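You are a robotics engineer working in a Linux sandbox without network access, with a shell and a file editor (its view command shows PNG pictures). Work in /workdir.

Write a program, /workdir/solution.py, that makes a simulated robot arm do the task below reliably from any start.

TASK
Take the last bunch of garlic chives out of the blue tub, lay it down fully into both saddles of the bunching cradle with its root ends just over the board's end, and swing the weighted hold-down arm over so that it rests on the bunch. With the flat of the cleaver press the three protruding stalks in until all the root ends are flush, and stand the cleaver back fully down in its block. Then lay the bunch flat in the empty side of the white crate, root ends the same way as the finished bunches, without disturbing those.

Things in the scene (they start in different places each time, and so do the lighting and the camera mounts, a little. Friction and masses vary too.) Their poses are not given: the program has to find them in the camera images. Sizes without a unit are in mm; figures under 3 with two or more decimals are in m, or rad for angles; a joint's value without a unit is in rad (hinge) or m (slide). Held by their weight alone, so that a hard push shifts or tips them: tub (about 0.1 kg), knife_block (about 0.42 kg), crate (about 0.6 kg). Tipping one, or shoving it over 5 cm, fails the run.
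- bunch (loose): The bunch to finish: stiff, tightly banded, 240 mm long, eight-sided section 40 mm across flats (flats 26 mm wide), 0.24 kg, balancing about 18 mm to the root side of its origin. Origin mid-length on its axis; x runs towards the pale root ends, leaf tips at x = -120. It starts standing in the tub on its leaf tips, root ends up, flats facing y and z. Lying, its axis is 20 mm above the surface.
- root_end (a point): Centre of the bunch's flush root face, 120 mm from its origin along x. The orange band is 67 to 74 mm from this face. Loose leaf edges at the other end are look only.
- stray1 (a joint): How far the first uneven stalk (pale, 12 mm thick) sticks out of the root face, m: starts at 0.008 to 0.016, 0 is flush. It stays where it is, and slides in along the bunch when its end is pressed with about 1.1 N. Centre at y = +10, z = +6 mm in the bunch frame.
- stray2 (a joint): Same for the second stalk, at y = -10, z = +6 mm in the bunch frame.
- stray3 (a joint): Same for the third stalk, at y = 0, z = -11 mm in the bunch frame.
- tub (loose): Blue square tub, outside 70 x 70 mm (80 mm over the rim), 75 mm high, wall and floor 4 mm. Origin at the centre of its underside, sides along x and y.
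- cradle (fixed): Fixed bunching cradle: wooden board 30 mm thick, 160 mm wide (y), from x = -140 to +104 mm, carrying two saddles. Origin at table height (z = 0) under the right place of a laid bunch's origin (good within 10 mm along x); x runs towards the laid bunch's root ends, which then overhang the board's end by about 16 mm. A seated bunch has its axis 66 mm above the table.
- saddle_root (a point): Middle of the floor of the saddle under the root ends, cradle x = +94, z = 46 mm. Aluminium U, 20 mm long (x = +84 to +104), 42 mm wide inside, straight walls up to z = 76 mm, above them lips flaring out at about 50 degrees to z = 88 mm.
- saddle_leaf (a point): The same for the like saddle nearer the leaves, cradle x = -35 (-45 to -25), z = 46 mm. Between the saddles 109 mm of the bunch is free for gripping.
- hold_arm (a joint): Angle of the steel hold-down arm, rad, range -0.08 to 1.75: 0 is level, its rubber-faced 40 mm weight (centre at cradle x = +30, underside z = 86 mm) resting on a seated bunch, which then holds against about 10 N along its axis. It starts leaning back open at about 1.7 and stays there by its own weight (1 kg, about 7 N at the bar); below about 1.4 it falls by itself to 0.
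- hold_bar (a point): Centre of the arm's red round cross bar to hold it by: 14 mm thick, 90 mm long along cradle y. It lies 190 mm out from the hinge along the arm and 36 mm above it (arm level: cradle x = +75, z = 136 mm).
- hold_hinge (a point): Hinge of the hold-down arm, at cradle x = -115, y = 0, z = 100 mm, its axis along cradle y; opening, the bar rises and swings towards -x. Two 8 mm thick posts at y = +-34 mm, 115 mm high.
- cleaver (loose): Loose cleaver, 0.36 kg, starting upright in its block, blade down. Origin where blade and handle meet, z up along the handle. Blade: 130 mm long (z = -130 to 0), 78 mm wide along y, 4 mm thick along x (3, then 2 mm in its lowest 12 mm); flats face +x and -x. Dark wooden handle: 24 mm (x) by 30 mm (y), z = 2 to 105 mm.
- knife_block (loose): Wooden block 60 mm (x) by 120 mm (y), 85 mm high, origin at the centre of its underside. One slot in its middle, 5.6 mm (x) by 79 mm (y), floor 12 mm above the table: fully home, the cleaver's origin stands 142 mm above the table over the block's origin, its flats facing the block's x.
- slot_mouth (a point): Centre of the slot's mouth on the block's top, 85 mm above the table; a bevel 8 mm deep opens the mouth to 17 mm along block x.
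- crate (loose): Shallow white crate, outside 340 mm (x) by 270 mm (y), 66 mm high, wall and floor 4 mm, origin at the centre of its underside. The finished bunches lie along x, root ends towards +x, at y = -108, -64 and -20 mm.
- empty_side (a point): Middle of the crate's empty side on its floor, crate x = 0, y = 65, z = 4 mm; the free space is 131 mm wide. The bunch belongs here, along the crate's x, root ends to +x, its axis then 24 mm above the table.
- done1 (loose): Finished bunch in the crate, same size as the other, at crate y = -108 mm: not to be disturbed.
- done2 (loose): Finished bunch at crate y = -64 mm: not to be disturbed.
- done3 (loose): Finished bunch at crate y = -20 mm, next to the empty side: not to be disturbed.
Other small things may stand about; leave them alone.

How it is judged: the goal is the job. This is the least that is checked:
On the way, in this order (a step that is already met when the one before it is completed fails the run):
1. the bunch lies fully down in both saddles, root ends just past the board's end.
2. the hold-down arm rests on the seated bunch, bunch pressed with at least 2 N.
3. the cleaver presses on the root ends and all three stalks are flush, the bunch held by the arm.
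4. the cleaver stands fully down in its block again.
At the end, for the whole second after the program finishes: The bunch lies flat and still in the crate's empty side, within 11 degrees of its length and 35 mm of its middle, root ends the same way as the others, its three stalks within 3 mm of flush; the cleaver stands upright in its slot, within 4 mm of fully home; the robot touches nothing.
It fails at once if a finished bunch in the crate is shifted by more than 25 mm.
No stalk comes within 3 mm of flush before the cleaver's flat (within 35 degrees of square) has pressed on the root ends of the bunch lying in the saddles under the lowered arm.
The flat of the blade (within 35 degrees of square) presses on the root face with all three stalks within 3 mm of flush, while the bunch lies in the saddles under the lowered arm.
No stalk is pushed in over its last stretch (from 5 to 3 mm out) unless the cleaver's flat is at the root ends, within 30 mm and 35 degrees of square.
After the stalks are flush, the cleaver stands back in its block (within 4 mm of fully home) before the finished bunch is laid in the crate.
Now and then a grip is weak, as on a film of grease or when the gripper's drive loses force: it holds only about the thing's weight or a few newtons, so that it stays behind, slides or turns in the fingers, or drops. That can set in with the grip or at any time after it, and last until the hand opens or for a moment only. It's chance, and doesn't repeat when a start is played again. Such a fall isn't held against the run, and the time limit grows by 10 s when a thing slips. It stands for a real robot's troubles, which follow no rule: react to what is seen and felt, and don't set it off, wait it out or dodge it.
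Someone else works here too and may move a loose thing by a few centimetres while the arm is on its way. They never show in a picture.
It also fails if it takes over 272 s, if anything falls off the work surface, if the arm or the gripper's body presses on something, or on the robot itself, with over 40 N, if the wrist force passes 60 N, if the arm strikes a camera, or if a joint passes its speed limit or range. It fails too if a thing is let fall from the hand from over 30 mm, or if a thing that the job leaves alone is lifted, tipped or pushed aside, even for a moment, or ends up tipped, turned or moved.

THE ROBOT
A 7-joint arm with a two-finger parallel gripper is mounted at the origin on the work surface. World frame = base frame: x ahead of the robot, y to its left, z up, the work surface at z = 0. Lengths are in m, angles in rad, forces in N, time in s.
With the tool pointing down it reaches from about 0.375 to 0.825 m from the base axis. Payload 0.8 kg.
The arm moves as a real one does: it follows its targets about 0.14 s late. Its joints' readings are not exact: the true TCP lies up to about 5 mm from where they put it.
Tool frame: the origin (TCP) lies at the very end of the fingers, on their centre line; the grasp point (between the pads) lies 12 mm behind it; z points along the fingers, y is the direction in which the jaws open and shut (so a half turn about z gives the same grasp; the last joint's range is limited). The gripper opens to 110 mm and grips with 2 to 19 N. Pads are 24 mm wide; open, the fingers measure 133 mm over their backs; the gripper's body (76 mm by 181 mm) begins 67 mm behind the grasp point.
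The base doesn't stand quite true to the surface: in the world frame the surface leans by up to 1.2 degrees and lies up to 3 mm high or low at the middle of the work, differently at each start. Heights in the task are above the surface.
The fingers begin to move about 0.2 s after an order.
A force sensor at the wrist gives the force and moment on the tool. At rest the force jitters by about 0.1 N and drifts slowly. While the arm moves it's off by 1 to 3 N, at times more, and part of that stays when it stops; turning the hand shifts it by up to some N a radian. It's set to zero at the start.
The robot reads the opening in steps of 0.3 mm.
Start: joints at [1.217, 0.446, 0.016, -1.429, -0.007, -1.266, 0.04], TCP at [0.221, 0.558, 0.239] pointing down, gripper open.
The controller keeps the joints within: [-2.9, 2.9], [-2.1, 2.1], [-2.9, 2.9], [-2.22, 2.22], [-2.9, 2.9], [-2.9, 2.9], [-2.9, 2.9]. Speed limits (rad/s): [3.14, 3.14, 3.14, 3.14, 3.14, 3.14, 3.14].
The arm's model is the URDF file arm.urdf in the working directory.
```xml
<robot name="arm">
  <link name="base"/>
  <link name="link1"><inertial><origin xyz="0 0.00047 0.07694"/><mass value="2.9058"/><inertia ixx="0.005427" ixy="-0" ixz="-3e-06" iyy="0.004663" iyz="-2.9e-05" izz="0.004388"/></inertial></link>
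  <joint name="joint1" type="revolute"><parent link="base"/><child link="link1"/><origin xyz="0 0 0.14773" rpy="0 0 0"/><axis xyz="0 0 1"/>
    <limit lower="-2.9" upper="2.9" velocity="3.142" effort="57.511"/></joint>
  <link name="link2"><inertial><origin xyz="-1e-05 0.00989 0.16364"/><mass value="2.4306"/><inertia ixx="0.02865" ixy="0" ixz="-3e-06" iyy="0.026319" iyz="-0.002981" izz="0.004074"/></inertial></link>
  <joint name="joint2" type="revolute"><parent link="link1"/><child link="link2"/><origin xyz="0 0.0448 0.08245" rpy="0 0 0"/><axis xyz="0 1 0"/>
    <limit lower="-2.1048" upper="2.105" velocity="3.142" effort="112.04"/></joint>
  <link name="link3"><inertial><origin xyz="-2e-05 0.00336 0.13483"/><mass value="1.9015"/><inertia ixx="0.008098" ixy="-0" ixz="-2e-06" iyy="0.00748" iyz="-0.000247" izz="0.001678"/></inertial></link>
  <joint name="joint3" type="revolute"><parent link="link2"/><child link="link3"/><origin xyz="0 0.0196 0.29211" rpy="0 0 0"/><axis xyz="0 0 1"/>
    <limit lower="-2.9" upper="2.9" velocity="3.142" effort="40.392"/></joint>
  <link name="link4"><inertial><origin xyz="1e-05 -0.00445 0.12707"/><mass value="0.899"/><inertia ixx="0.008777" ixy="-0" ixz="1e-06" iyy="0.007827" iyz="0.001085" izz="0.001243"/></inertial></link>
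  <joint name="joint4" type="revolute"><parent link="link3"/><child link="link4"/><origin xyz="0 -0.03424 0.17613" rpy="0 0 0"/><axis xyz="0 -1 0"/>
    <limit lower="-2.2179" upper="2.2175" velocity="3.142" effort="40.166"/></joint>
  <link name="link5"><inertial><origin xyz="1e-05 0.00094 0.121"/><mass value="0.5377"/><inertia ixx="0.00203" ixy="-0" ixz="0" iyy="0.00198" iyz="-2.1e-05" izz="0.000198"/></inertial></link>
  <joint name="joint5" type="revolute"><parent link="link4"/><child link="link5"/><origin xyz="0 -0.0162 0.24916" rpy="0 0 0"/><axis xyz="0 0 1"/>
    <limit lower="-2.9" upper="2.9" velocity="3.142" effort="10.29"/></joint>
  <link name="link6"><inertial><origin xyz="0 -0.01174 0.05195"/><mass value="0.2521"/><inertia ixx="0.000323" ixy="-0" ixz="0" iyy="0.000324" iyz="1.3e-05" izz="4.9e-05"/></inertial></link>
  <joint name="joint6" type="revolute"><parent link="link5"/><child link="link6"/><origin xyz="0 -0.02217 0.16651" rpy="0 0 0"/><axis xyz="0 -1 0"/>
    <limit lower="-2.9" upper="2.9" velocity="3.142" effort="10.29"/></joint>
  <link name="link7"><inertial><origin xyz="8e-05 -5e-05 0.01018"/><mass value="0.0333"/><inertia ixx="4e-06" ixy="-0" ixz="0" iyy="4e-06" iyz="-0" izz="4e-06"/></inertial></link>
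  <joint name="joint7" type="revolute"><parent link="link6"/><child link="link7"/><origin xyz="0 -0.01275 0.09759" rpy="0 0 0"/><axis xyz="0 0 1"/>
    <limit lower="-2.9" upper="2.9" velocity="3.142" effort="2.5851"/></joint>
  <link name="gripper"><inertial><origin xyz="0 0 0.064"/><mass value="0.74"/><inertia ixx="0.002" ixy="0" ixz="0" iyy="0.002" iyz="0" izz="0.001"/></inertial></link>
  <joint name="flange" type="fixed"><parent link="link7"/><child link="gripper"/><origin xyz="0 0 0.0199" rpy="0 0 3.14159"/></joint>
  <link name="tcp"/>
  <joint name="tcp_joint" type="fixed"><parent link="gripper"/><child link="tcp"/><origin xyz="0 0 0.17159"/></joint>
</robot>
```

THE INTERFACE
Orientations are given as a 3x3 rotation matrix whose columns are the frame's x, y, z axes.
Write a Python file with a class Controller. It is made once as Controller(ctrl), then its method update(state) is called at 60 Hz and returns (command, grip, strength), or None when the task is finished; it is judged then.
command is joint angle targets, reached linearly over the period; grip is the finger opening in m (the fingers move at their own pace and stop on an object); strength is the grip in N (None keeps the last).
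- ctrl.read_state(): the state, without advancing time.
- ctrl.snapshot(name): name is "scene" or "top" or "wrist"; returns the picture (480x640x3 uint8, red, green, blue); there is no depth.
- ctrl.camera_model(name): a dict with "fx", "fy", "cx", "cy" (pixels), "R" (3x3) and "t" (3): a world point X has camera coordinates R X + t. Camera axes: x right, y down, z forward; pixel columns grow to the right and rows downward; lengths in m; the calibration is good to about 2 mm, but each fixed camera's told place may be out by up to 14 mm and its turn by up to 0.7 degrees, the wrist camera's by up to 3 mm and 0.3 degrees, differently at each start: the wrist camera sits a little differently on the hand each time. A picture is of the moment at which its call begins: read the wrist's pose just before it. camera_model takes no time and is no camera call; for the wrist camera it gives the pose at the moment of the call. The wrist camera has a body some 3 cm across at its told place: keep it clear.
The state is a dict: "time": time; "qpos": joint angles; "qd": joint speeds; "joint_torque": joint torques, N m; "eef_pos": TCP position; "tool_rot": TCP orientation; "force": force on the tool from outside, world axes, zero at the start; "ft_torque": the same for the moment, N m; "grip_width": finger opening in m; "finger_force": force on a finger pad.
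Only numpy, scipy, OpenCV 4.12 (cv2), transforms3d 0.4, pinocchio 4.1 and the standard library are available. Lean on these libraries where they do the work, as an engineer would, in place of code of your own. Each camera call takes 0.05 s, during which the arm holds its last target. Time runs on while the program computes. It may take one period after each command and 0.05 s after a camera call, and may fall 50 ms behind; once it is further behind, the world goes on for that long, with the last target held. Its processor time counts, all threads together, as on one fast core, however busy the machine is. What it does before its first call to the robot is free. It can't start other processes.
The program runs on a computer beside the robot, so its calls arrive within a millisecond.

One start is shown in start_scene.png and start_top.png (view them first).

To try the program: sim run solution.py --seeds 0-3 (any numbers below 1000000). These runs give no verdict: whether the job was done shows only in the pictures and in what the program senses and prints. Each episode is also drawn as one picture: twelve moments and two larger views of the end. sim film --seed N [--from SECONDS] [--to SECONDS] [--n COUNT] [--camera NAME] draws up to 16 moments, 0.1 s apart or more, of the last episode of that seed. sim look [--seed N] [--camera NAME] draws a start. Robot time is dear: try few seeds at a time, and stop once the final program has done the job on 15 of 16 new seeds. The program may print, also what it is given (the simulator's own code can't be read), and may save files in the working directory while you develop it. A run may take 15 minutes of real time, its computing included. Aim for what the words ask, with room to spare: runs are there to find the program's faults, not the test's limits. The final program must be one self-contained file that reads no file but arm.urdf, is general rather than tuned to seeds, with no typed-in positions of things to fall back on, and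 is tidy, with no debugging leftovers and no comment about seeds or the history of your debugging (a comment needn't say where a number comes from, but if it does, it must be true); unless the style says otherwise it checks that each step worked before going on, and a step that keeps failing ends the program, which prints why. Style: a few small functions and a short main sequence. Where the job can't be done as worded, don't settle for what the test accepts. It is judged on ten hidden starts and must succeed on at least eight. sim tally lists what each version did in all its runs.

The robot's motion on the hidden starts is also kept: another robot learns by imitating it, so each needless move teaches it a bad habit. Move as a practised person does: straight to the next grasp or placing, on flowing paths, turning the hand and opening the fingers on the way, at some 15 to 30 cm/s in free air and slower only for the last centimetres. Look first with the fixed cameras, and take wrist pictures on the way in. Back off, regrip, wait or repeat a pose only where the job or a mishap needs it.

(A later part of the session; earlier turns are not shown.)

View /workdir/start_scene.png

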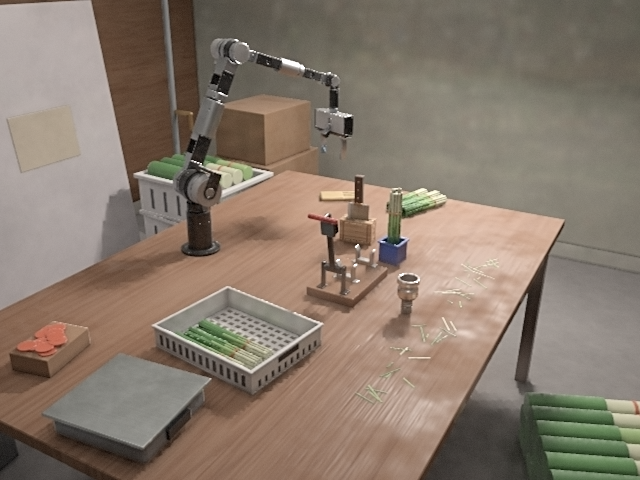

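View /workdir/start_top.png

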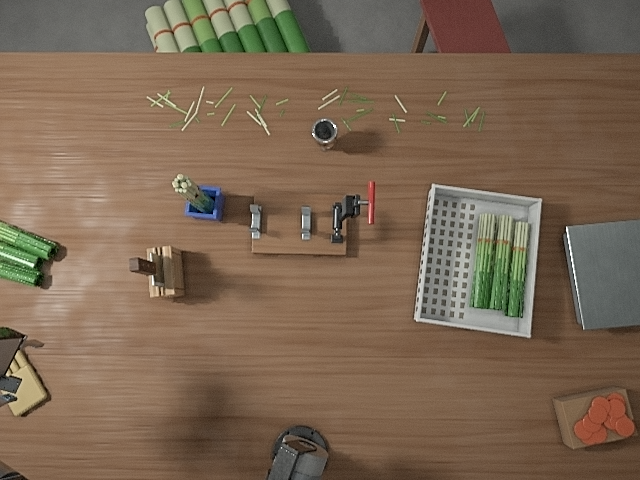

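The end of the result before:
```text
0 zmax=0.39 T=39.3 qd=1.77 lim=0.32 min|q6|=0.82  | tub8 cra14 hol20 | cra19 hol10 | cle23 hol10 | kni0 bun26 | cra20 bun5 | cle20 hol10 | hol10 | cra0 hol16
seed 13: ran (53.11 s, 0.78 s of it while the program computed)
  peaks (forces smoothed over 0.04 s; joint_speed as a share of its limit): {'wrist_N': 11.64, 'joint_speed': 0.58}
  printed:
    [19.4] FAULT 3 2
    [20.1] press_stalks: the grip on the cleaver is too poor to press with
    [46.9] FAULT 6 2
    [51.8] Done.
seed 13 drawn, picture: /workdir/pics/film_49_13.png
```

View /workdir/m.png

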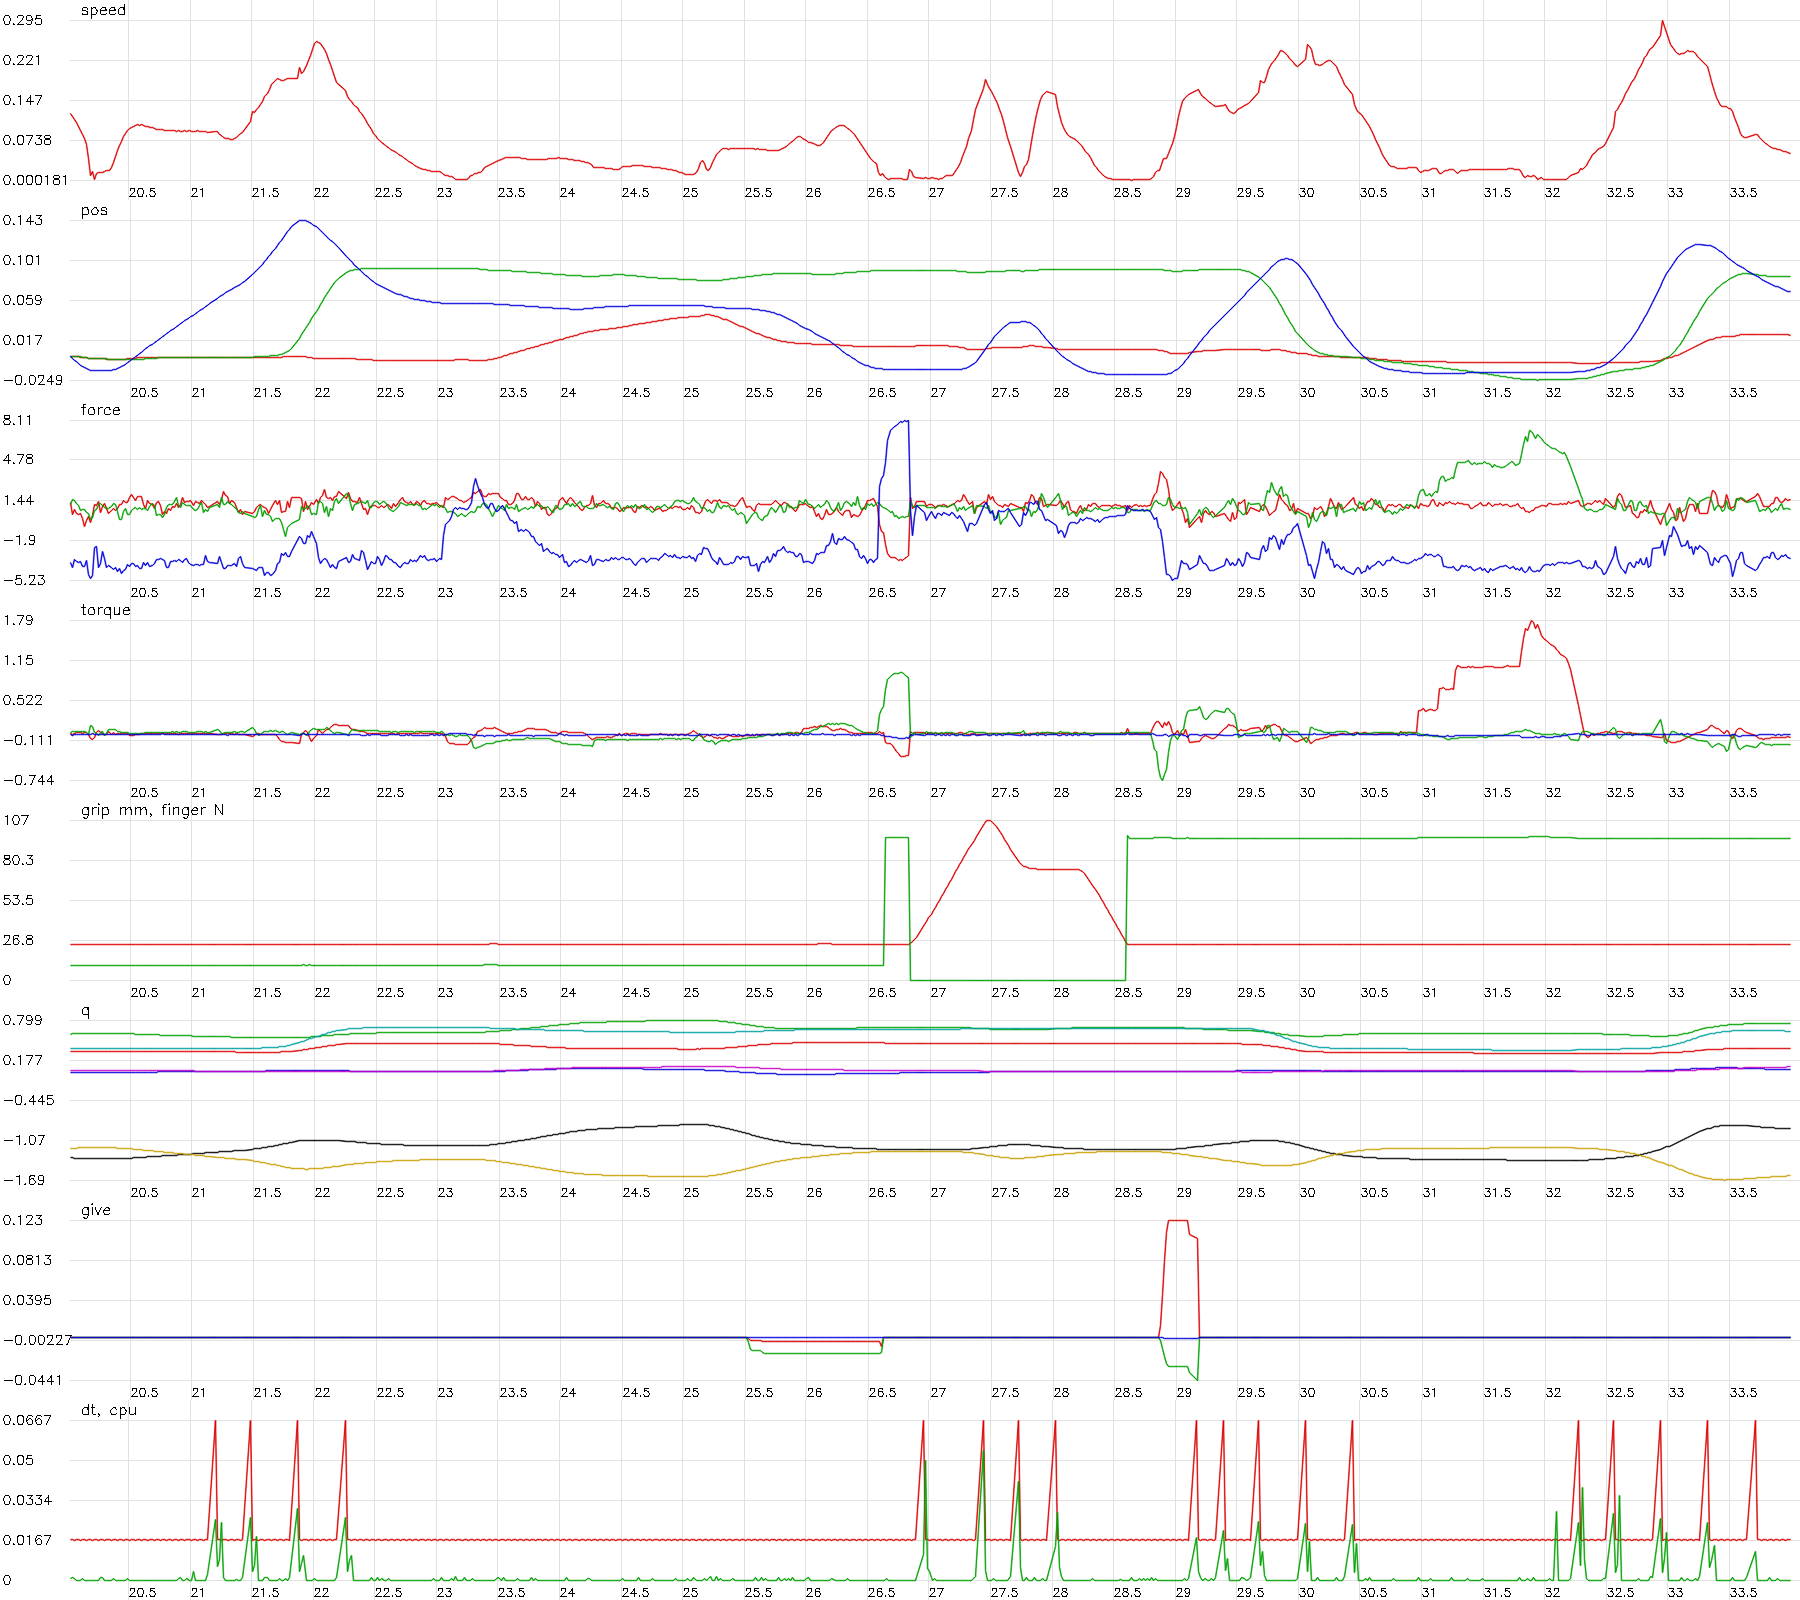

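```bash
cd /workdir && echo '{}' > dev/cfg.json && grep -n "print(" solution.py && md5sum solution.py && sim run solution.py --seeds 1000-1003; sim tally | tail -2
```

```text
782:            print("Done.")
784:            print("Giving up:", why)
796:                print(last)
7c53a793123aac06b56f3336eb632e00  solution.py
seed 1000: ran (43.99 s, 0.81 s of it while the program computed)
  peaks (forces smoothed over 0.04 s; joint_speed as a share of its limit): {'wrist_N': 11.18, 'joint_speed': 0.61}
  printed:
    Done.
seed 1001: ran (45.03 s, 2.29 s of it while the program computed)
  peaks (forces smoothed over 0.04 s; joint_speed as a share of its limit): {'wrist_N': 13.99, 'joint_speed': 0.71}
  printed:
    Done.
seed 1002: ran (45.41 s, 0.84 s of it while the program computed)
  peaks (forces smoothed over 0.04 s; joint_speed as a share of its limit): {'wrist_N': 12.69, 'joint_speed': 0.58}
  printed:
    swing_arm: the hold-down arm did not come to rest where it should
    Done.
seed 1003: ran (42.52 s, 0.9 s of it while the program computed)
  peaks (forces smoothed over 0.04 s; joint_speed as a share of its limit): {'wrist_N': 13.98, 'joint_speed': 0.56}
  printed:
    Done.
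seed 1000 drawn, picture: /workdir/pics/film_53_1000.png
seed 1001 drawn, picture: /workdir/pics/film_53_1001.png
seed 1002 drawn, picture: /workdir/pics/film_53_1002.png
seed 1003 drawn, picture: /workdir/pics/film_53_1003.png
4 run
version 9, dev/wrap.py: 7 runs, on seeds 9-13; peak wrist force 21 N, highest fall 95 mm, largest shift of a thing to be left alone 1 mm
version 10, solution.py as it stands: 4 runs, on seeds 1000-1003; peak wrist force 14 N, highest fall 1 mm, largest shift of a thing to be left alone 31 mm
```

View /workdir/pics/film_53_1001.png

```bash
cd /workdir && for s in 1000 1001 1002 1003; do sim film --seed $s --from 0 --to 42 --n 4 --camera top; done; ls -t pics | head -5
```

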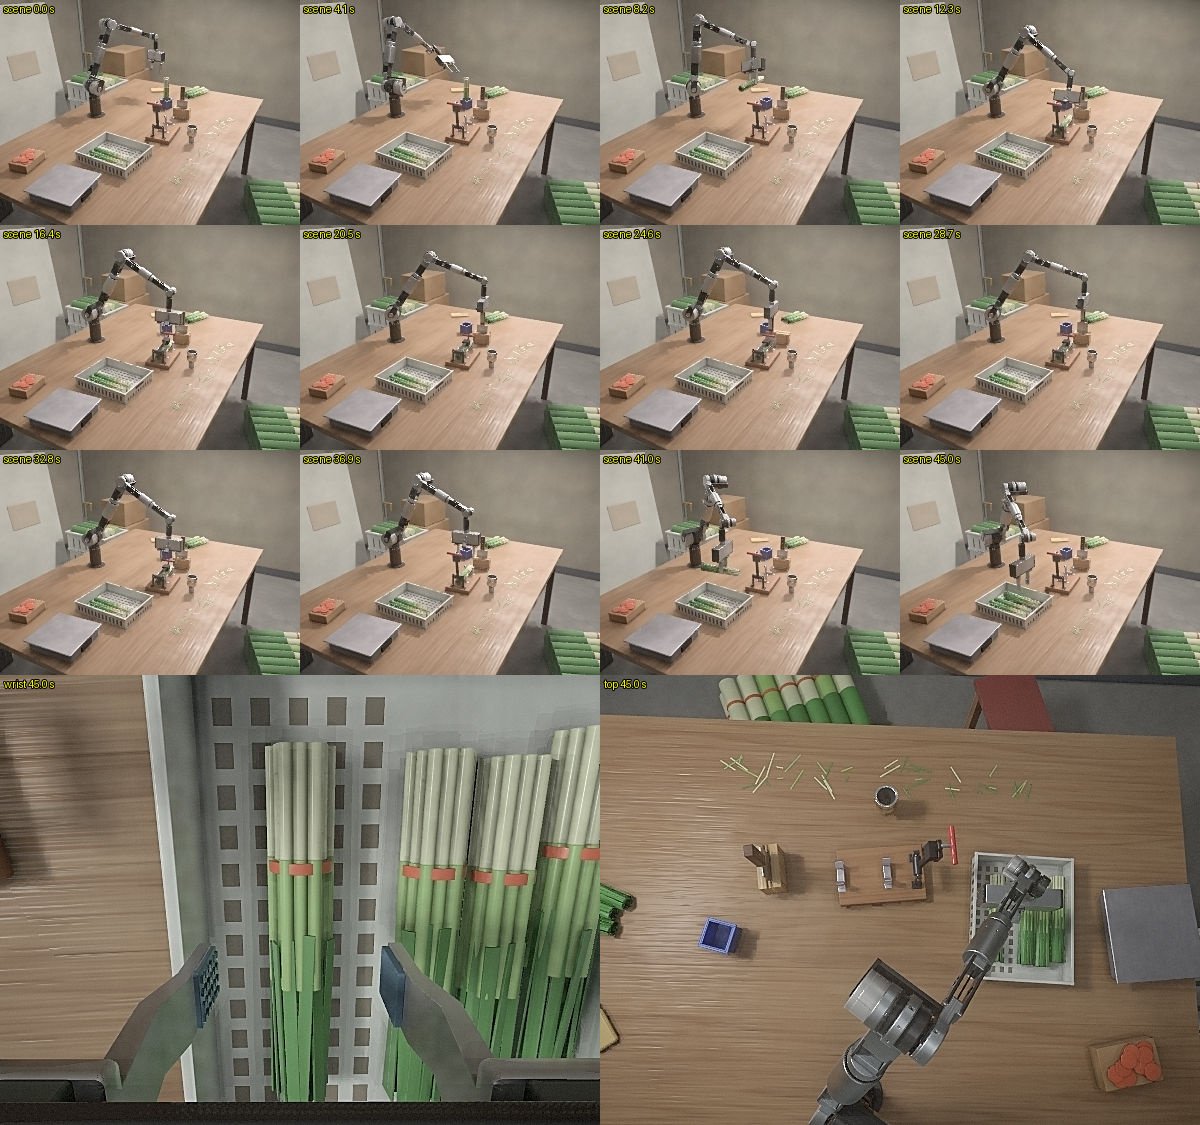

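```text
picture: /workdir/pics/part_3_1000.png
picture: /workdir/pics/part_4_1001.png
picture: /workdir/pics/part_5_1002.png
picture: /workdir/pics/part_6_1003.png
part_6_1003.png
part_5_1002.png
part_4_1001.png
part_3_1000.png
film_53_1003.png
```

```bash
cd /workdir && python3 -c "
import cv2,numpy as np,glob
I=[cv2.imread(f) for f in sorted(glob.glob('pics/part_[3-6]_100*.png'))]; print([i.shape for i in I]); cv2.imwrite('m.png',np.vstack(I))"
```

View /workdir/m.png

```text
[(900, 1200, 3), (900, 1200, 3), (900, 1200, 3), (900, 1200, 3)]
```

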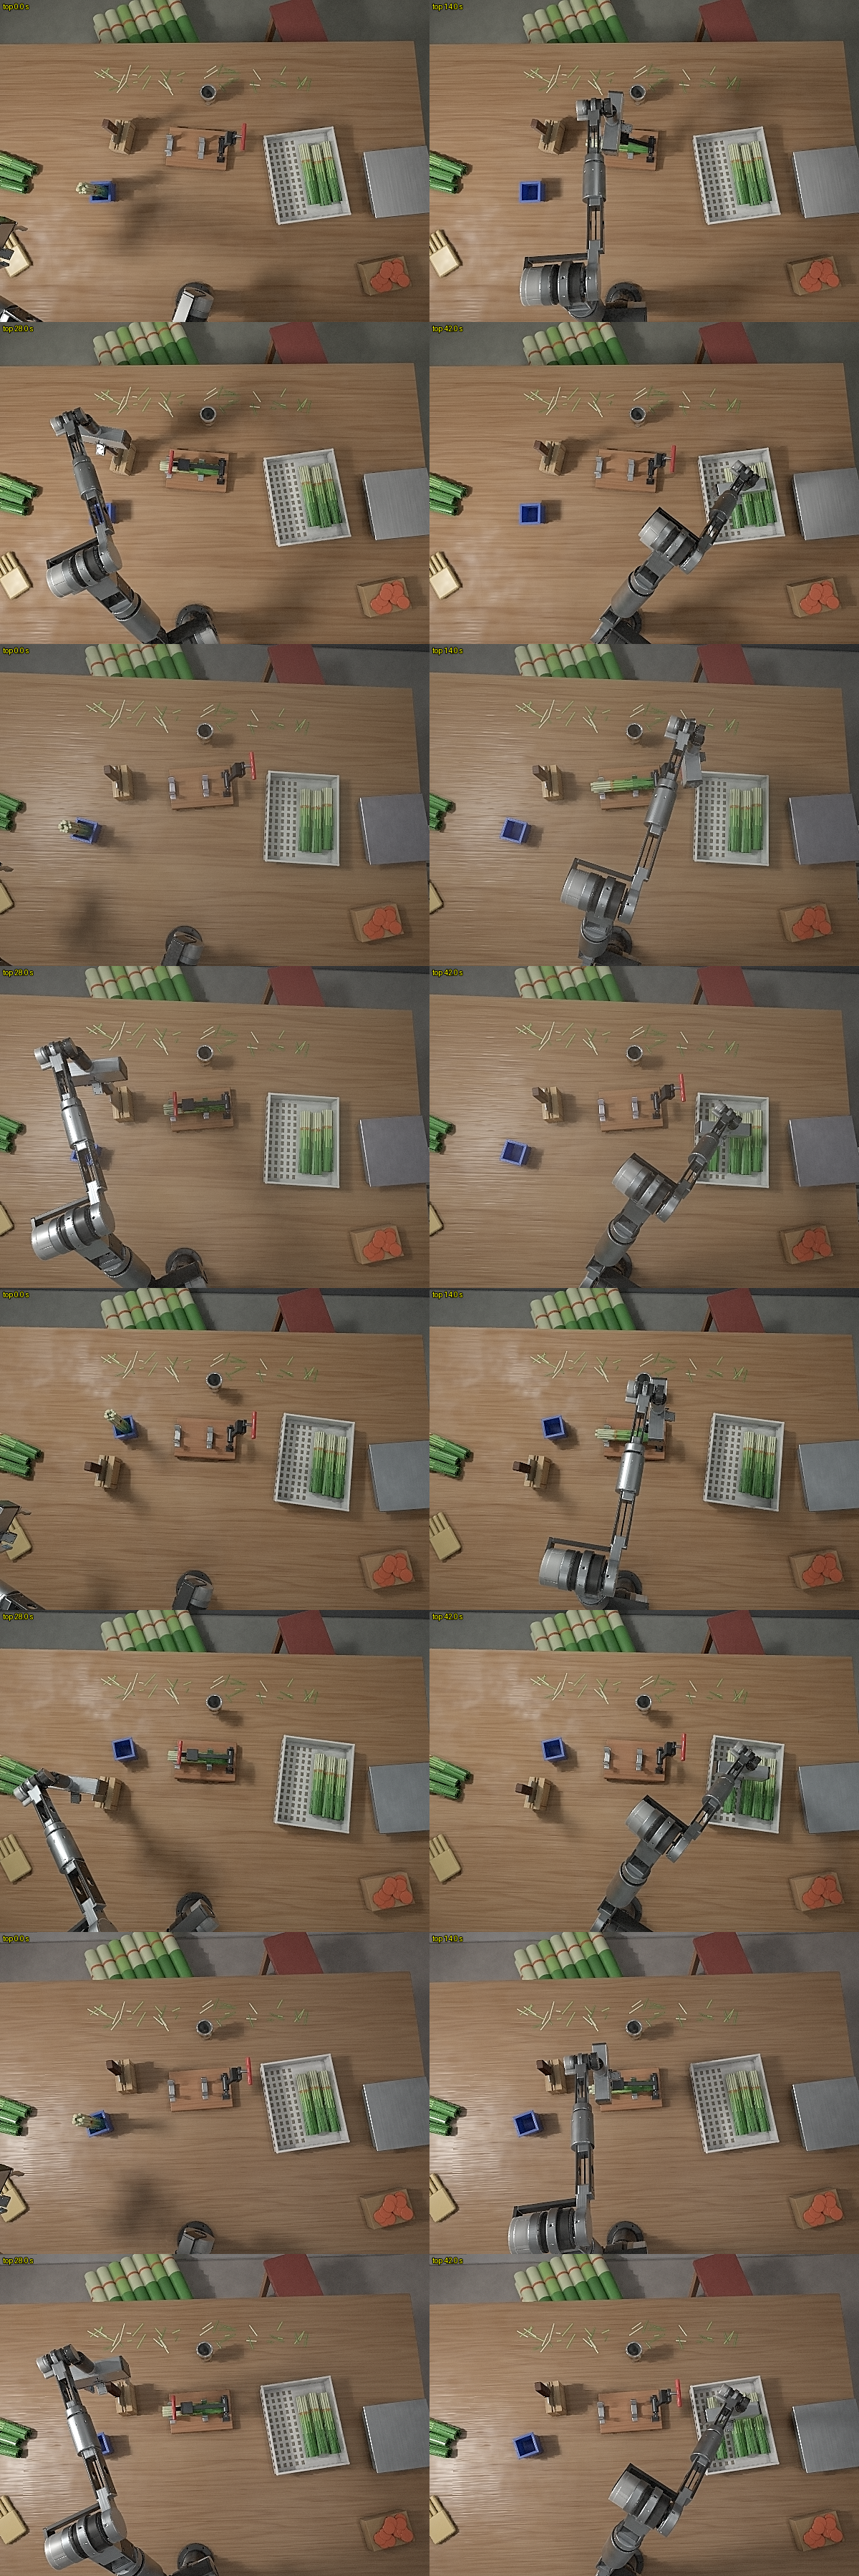

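```bash
cd /workdir && python3 -c "
import cv2,numpy as np,glob
O=[]
for f in sorted(glob.glob('pics/part_[3-6]_100*.png')):
    I=cv2.imread(f); a=I[:450,:600]; b=I[450:,600:]
    g=lambda x:cv2.cvtColor(x,cv2.COLOR_BGR2GRAY)
    O.append(cv2.resize(np.dstack([g(a),g(a),g(b)])[90:340,40:540],None,fx=1.8,fy=1.8))
cv2.imwrite('m.png',np.vstack([np.hstack(O[:2]),np.hstack(O[2:])]))"
```

View /workdir/m.png

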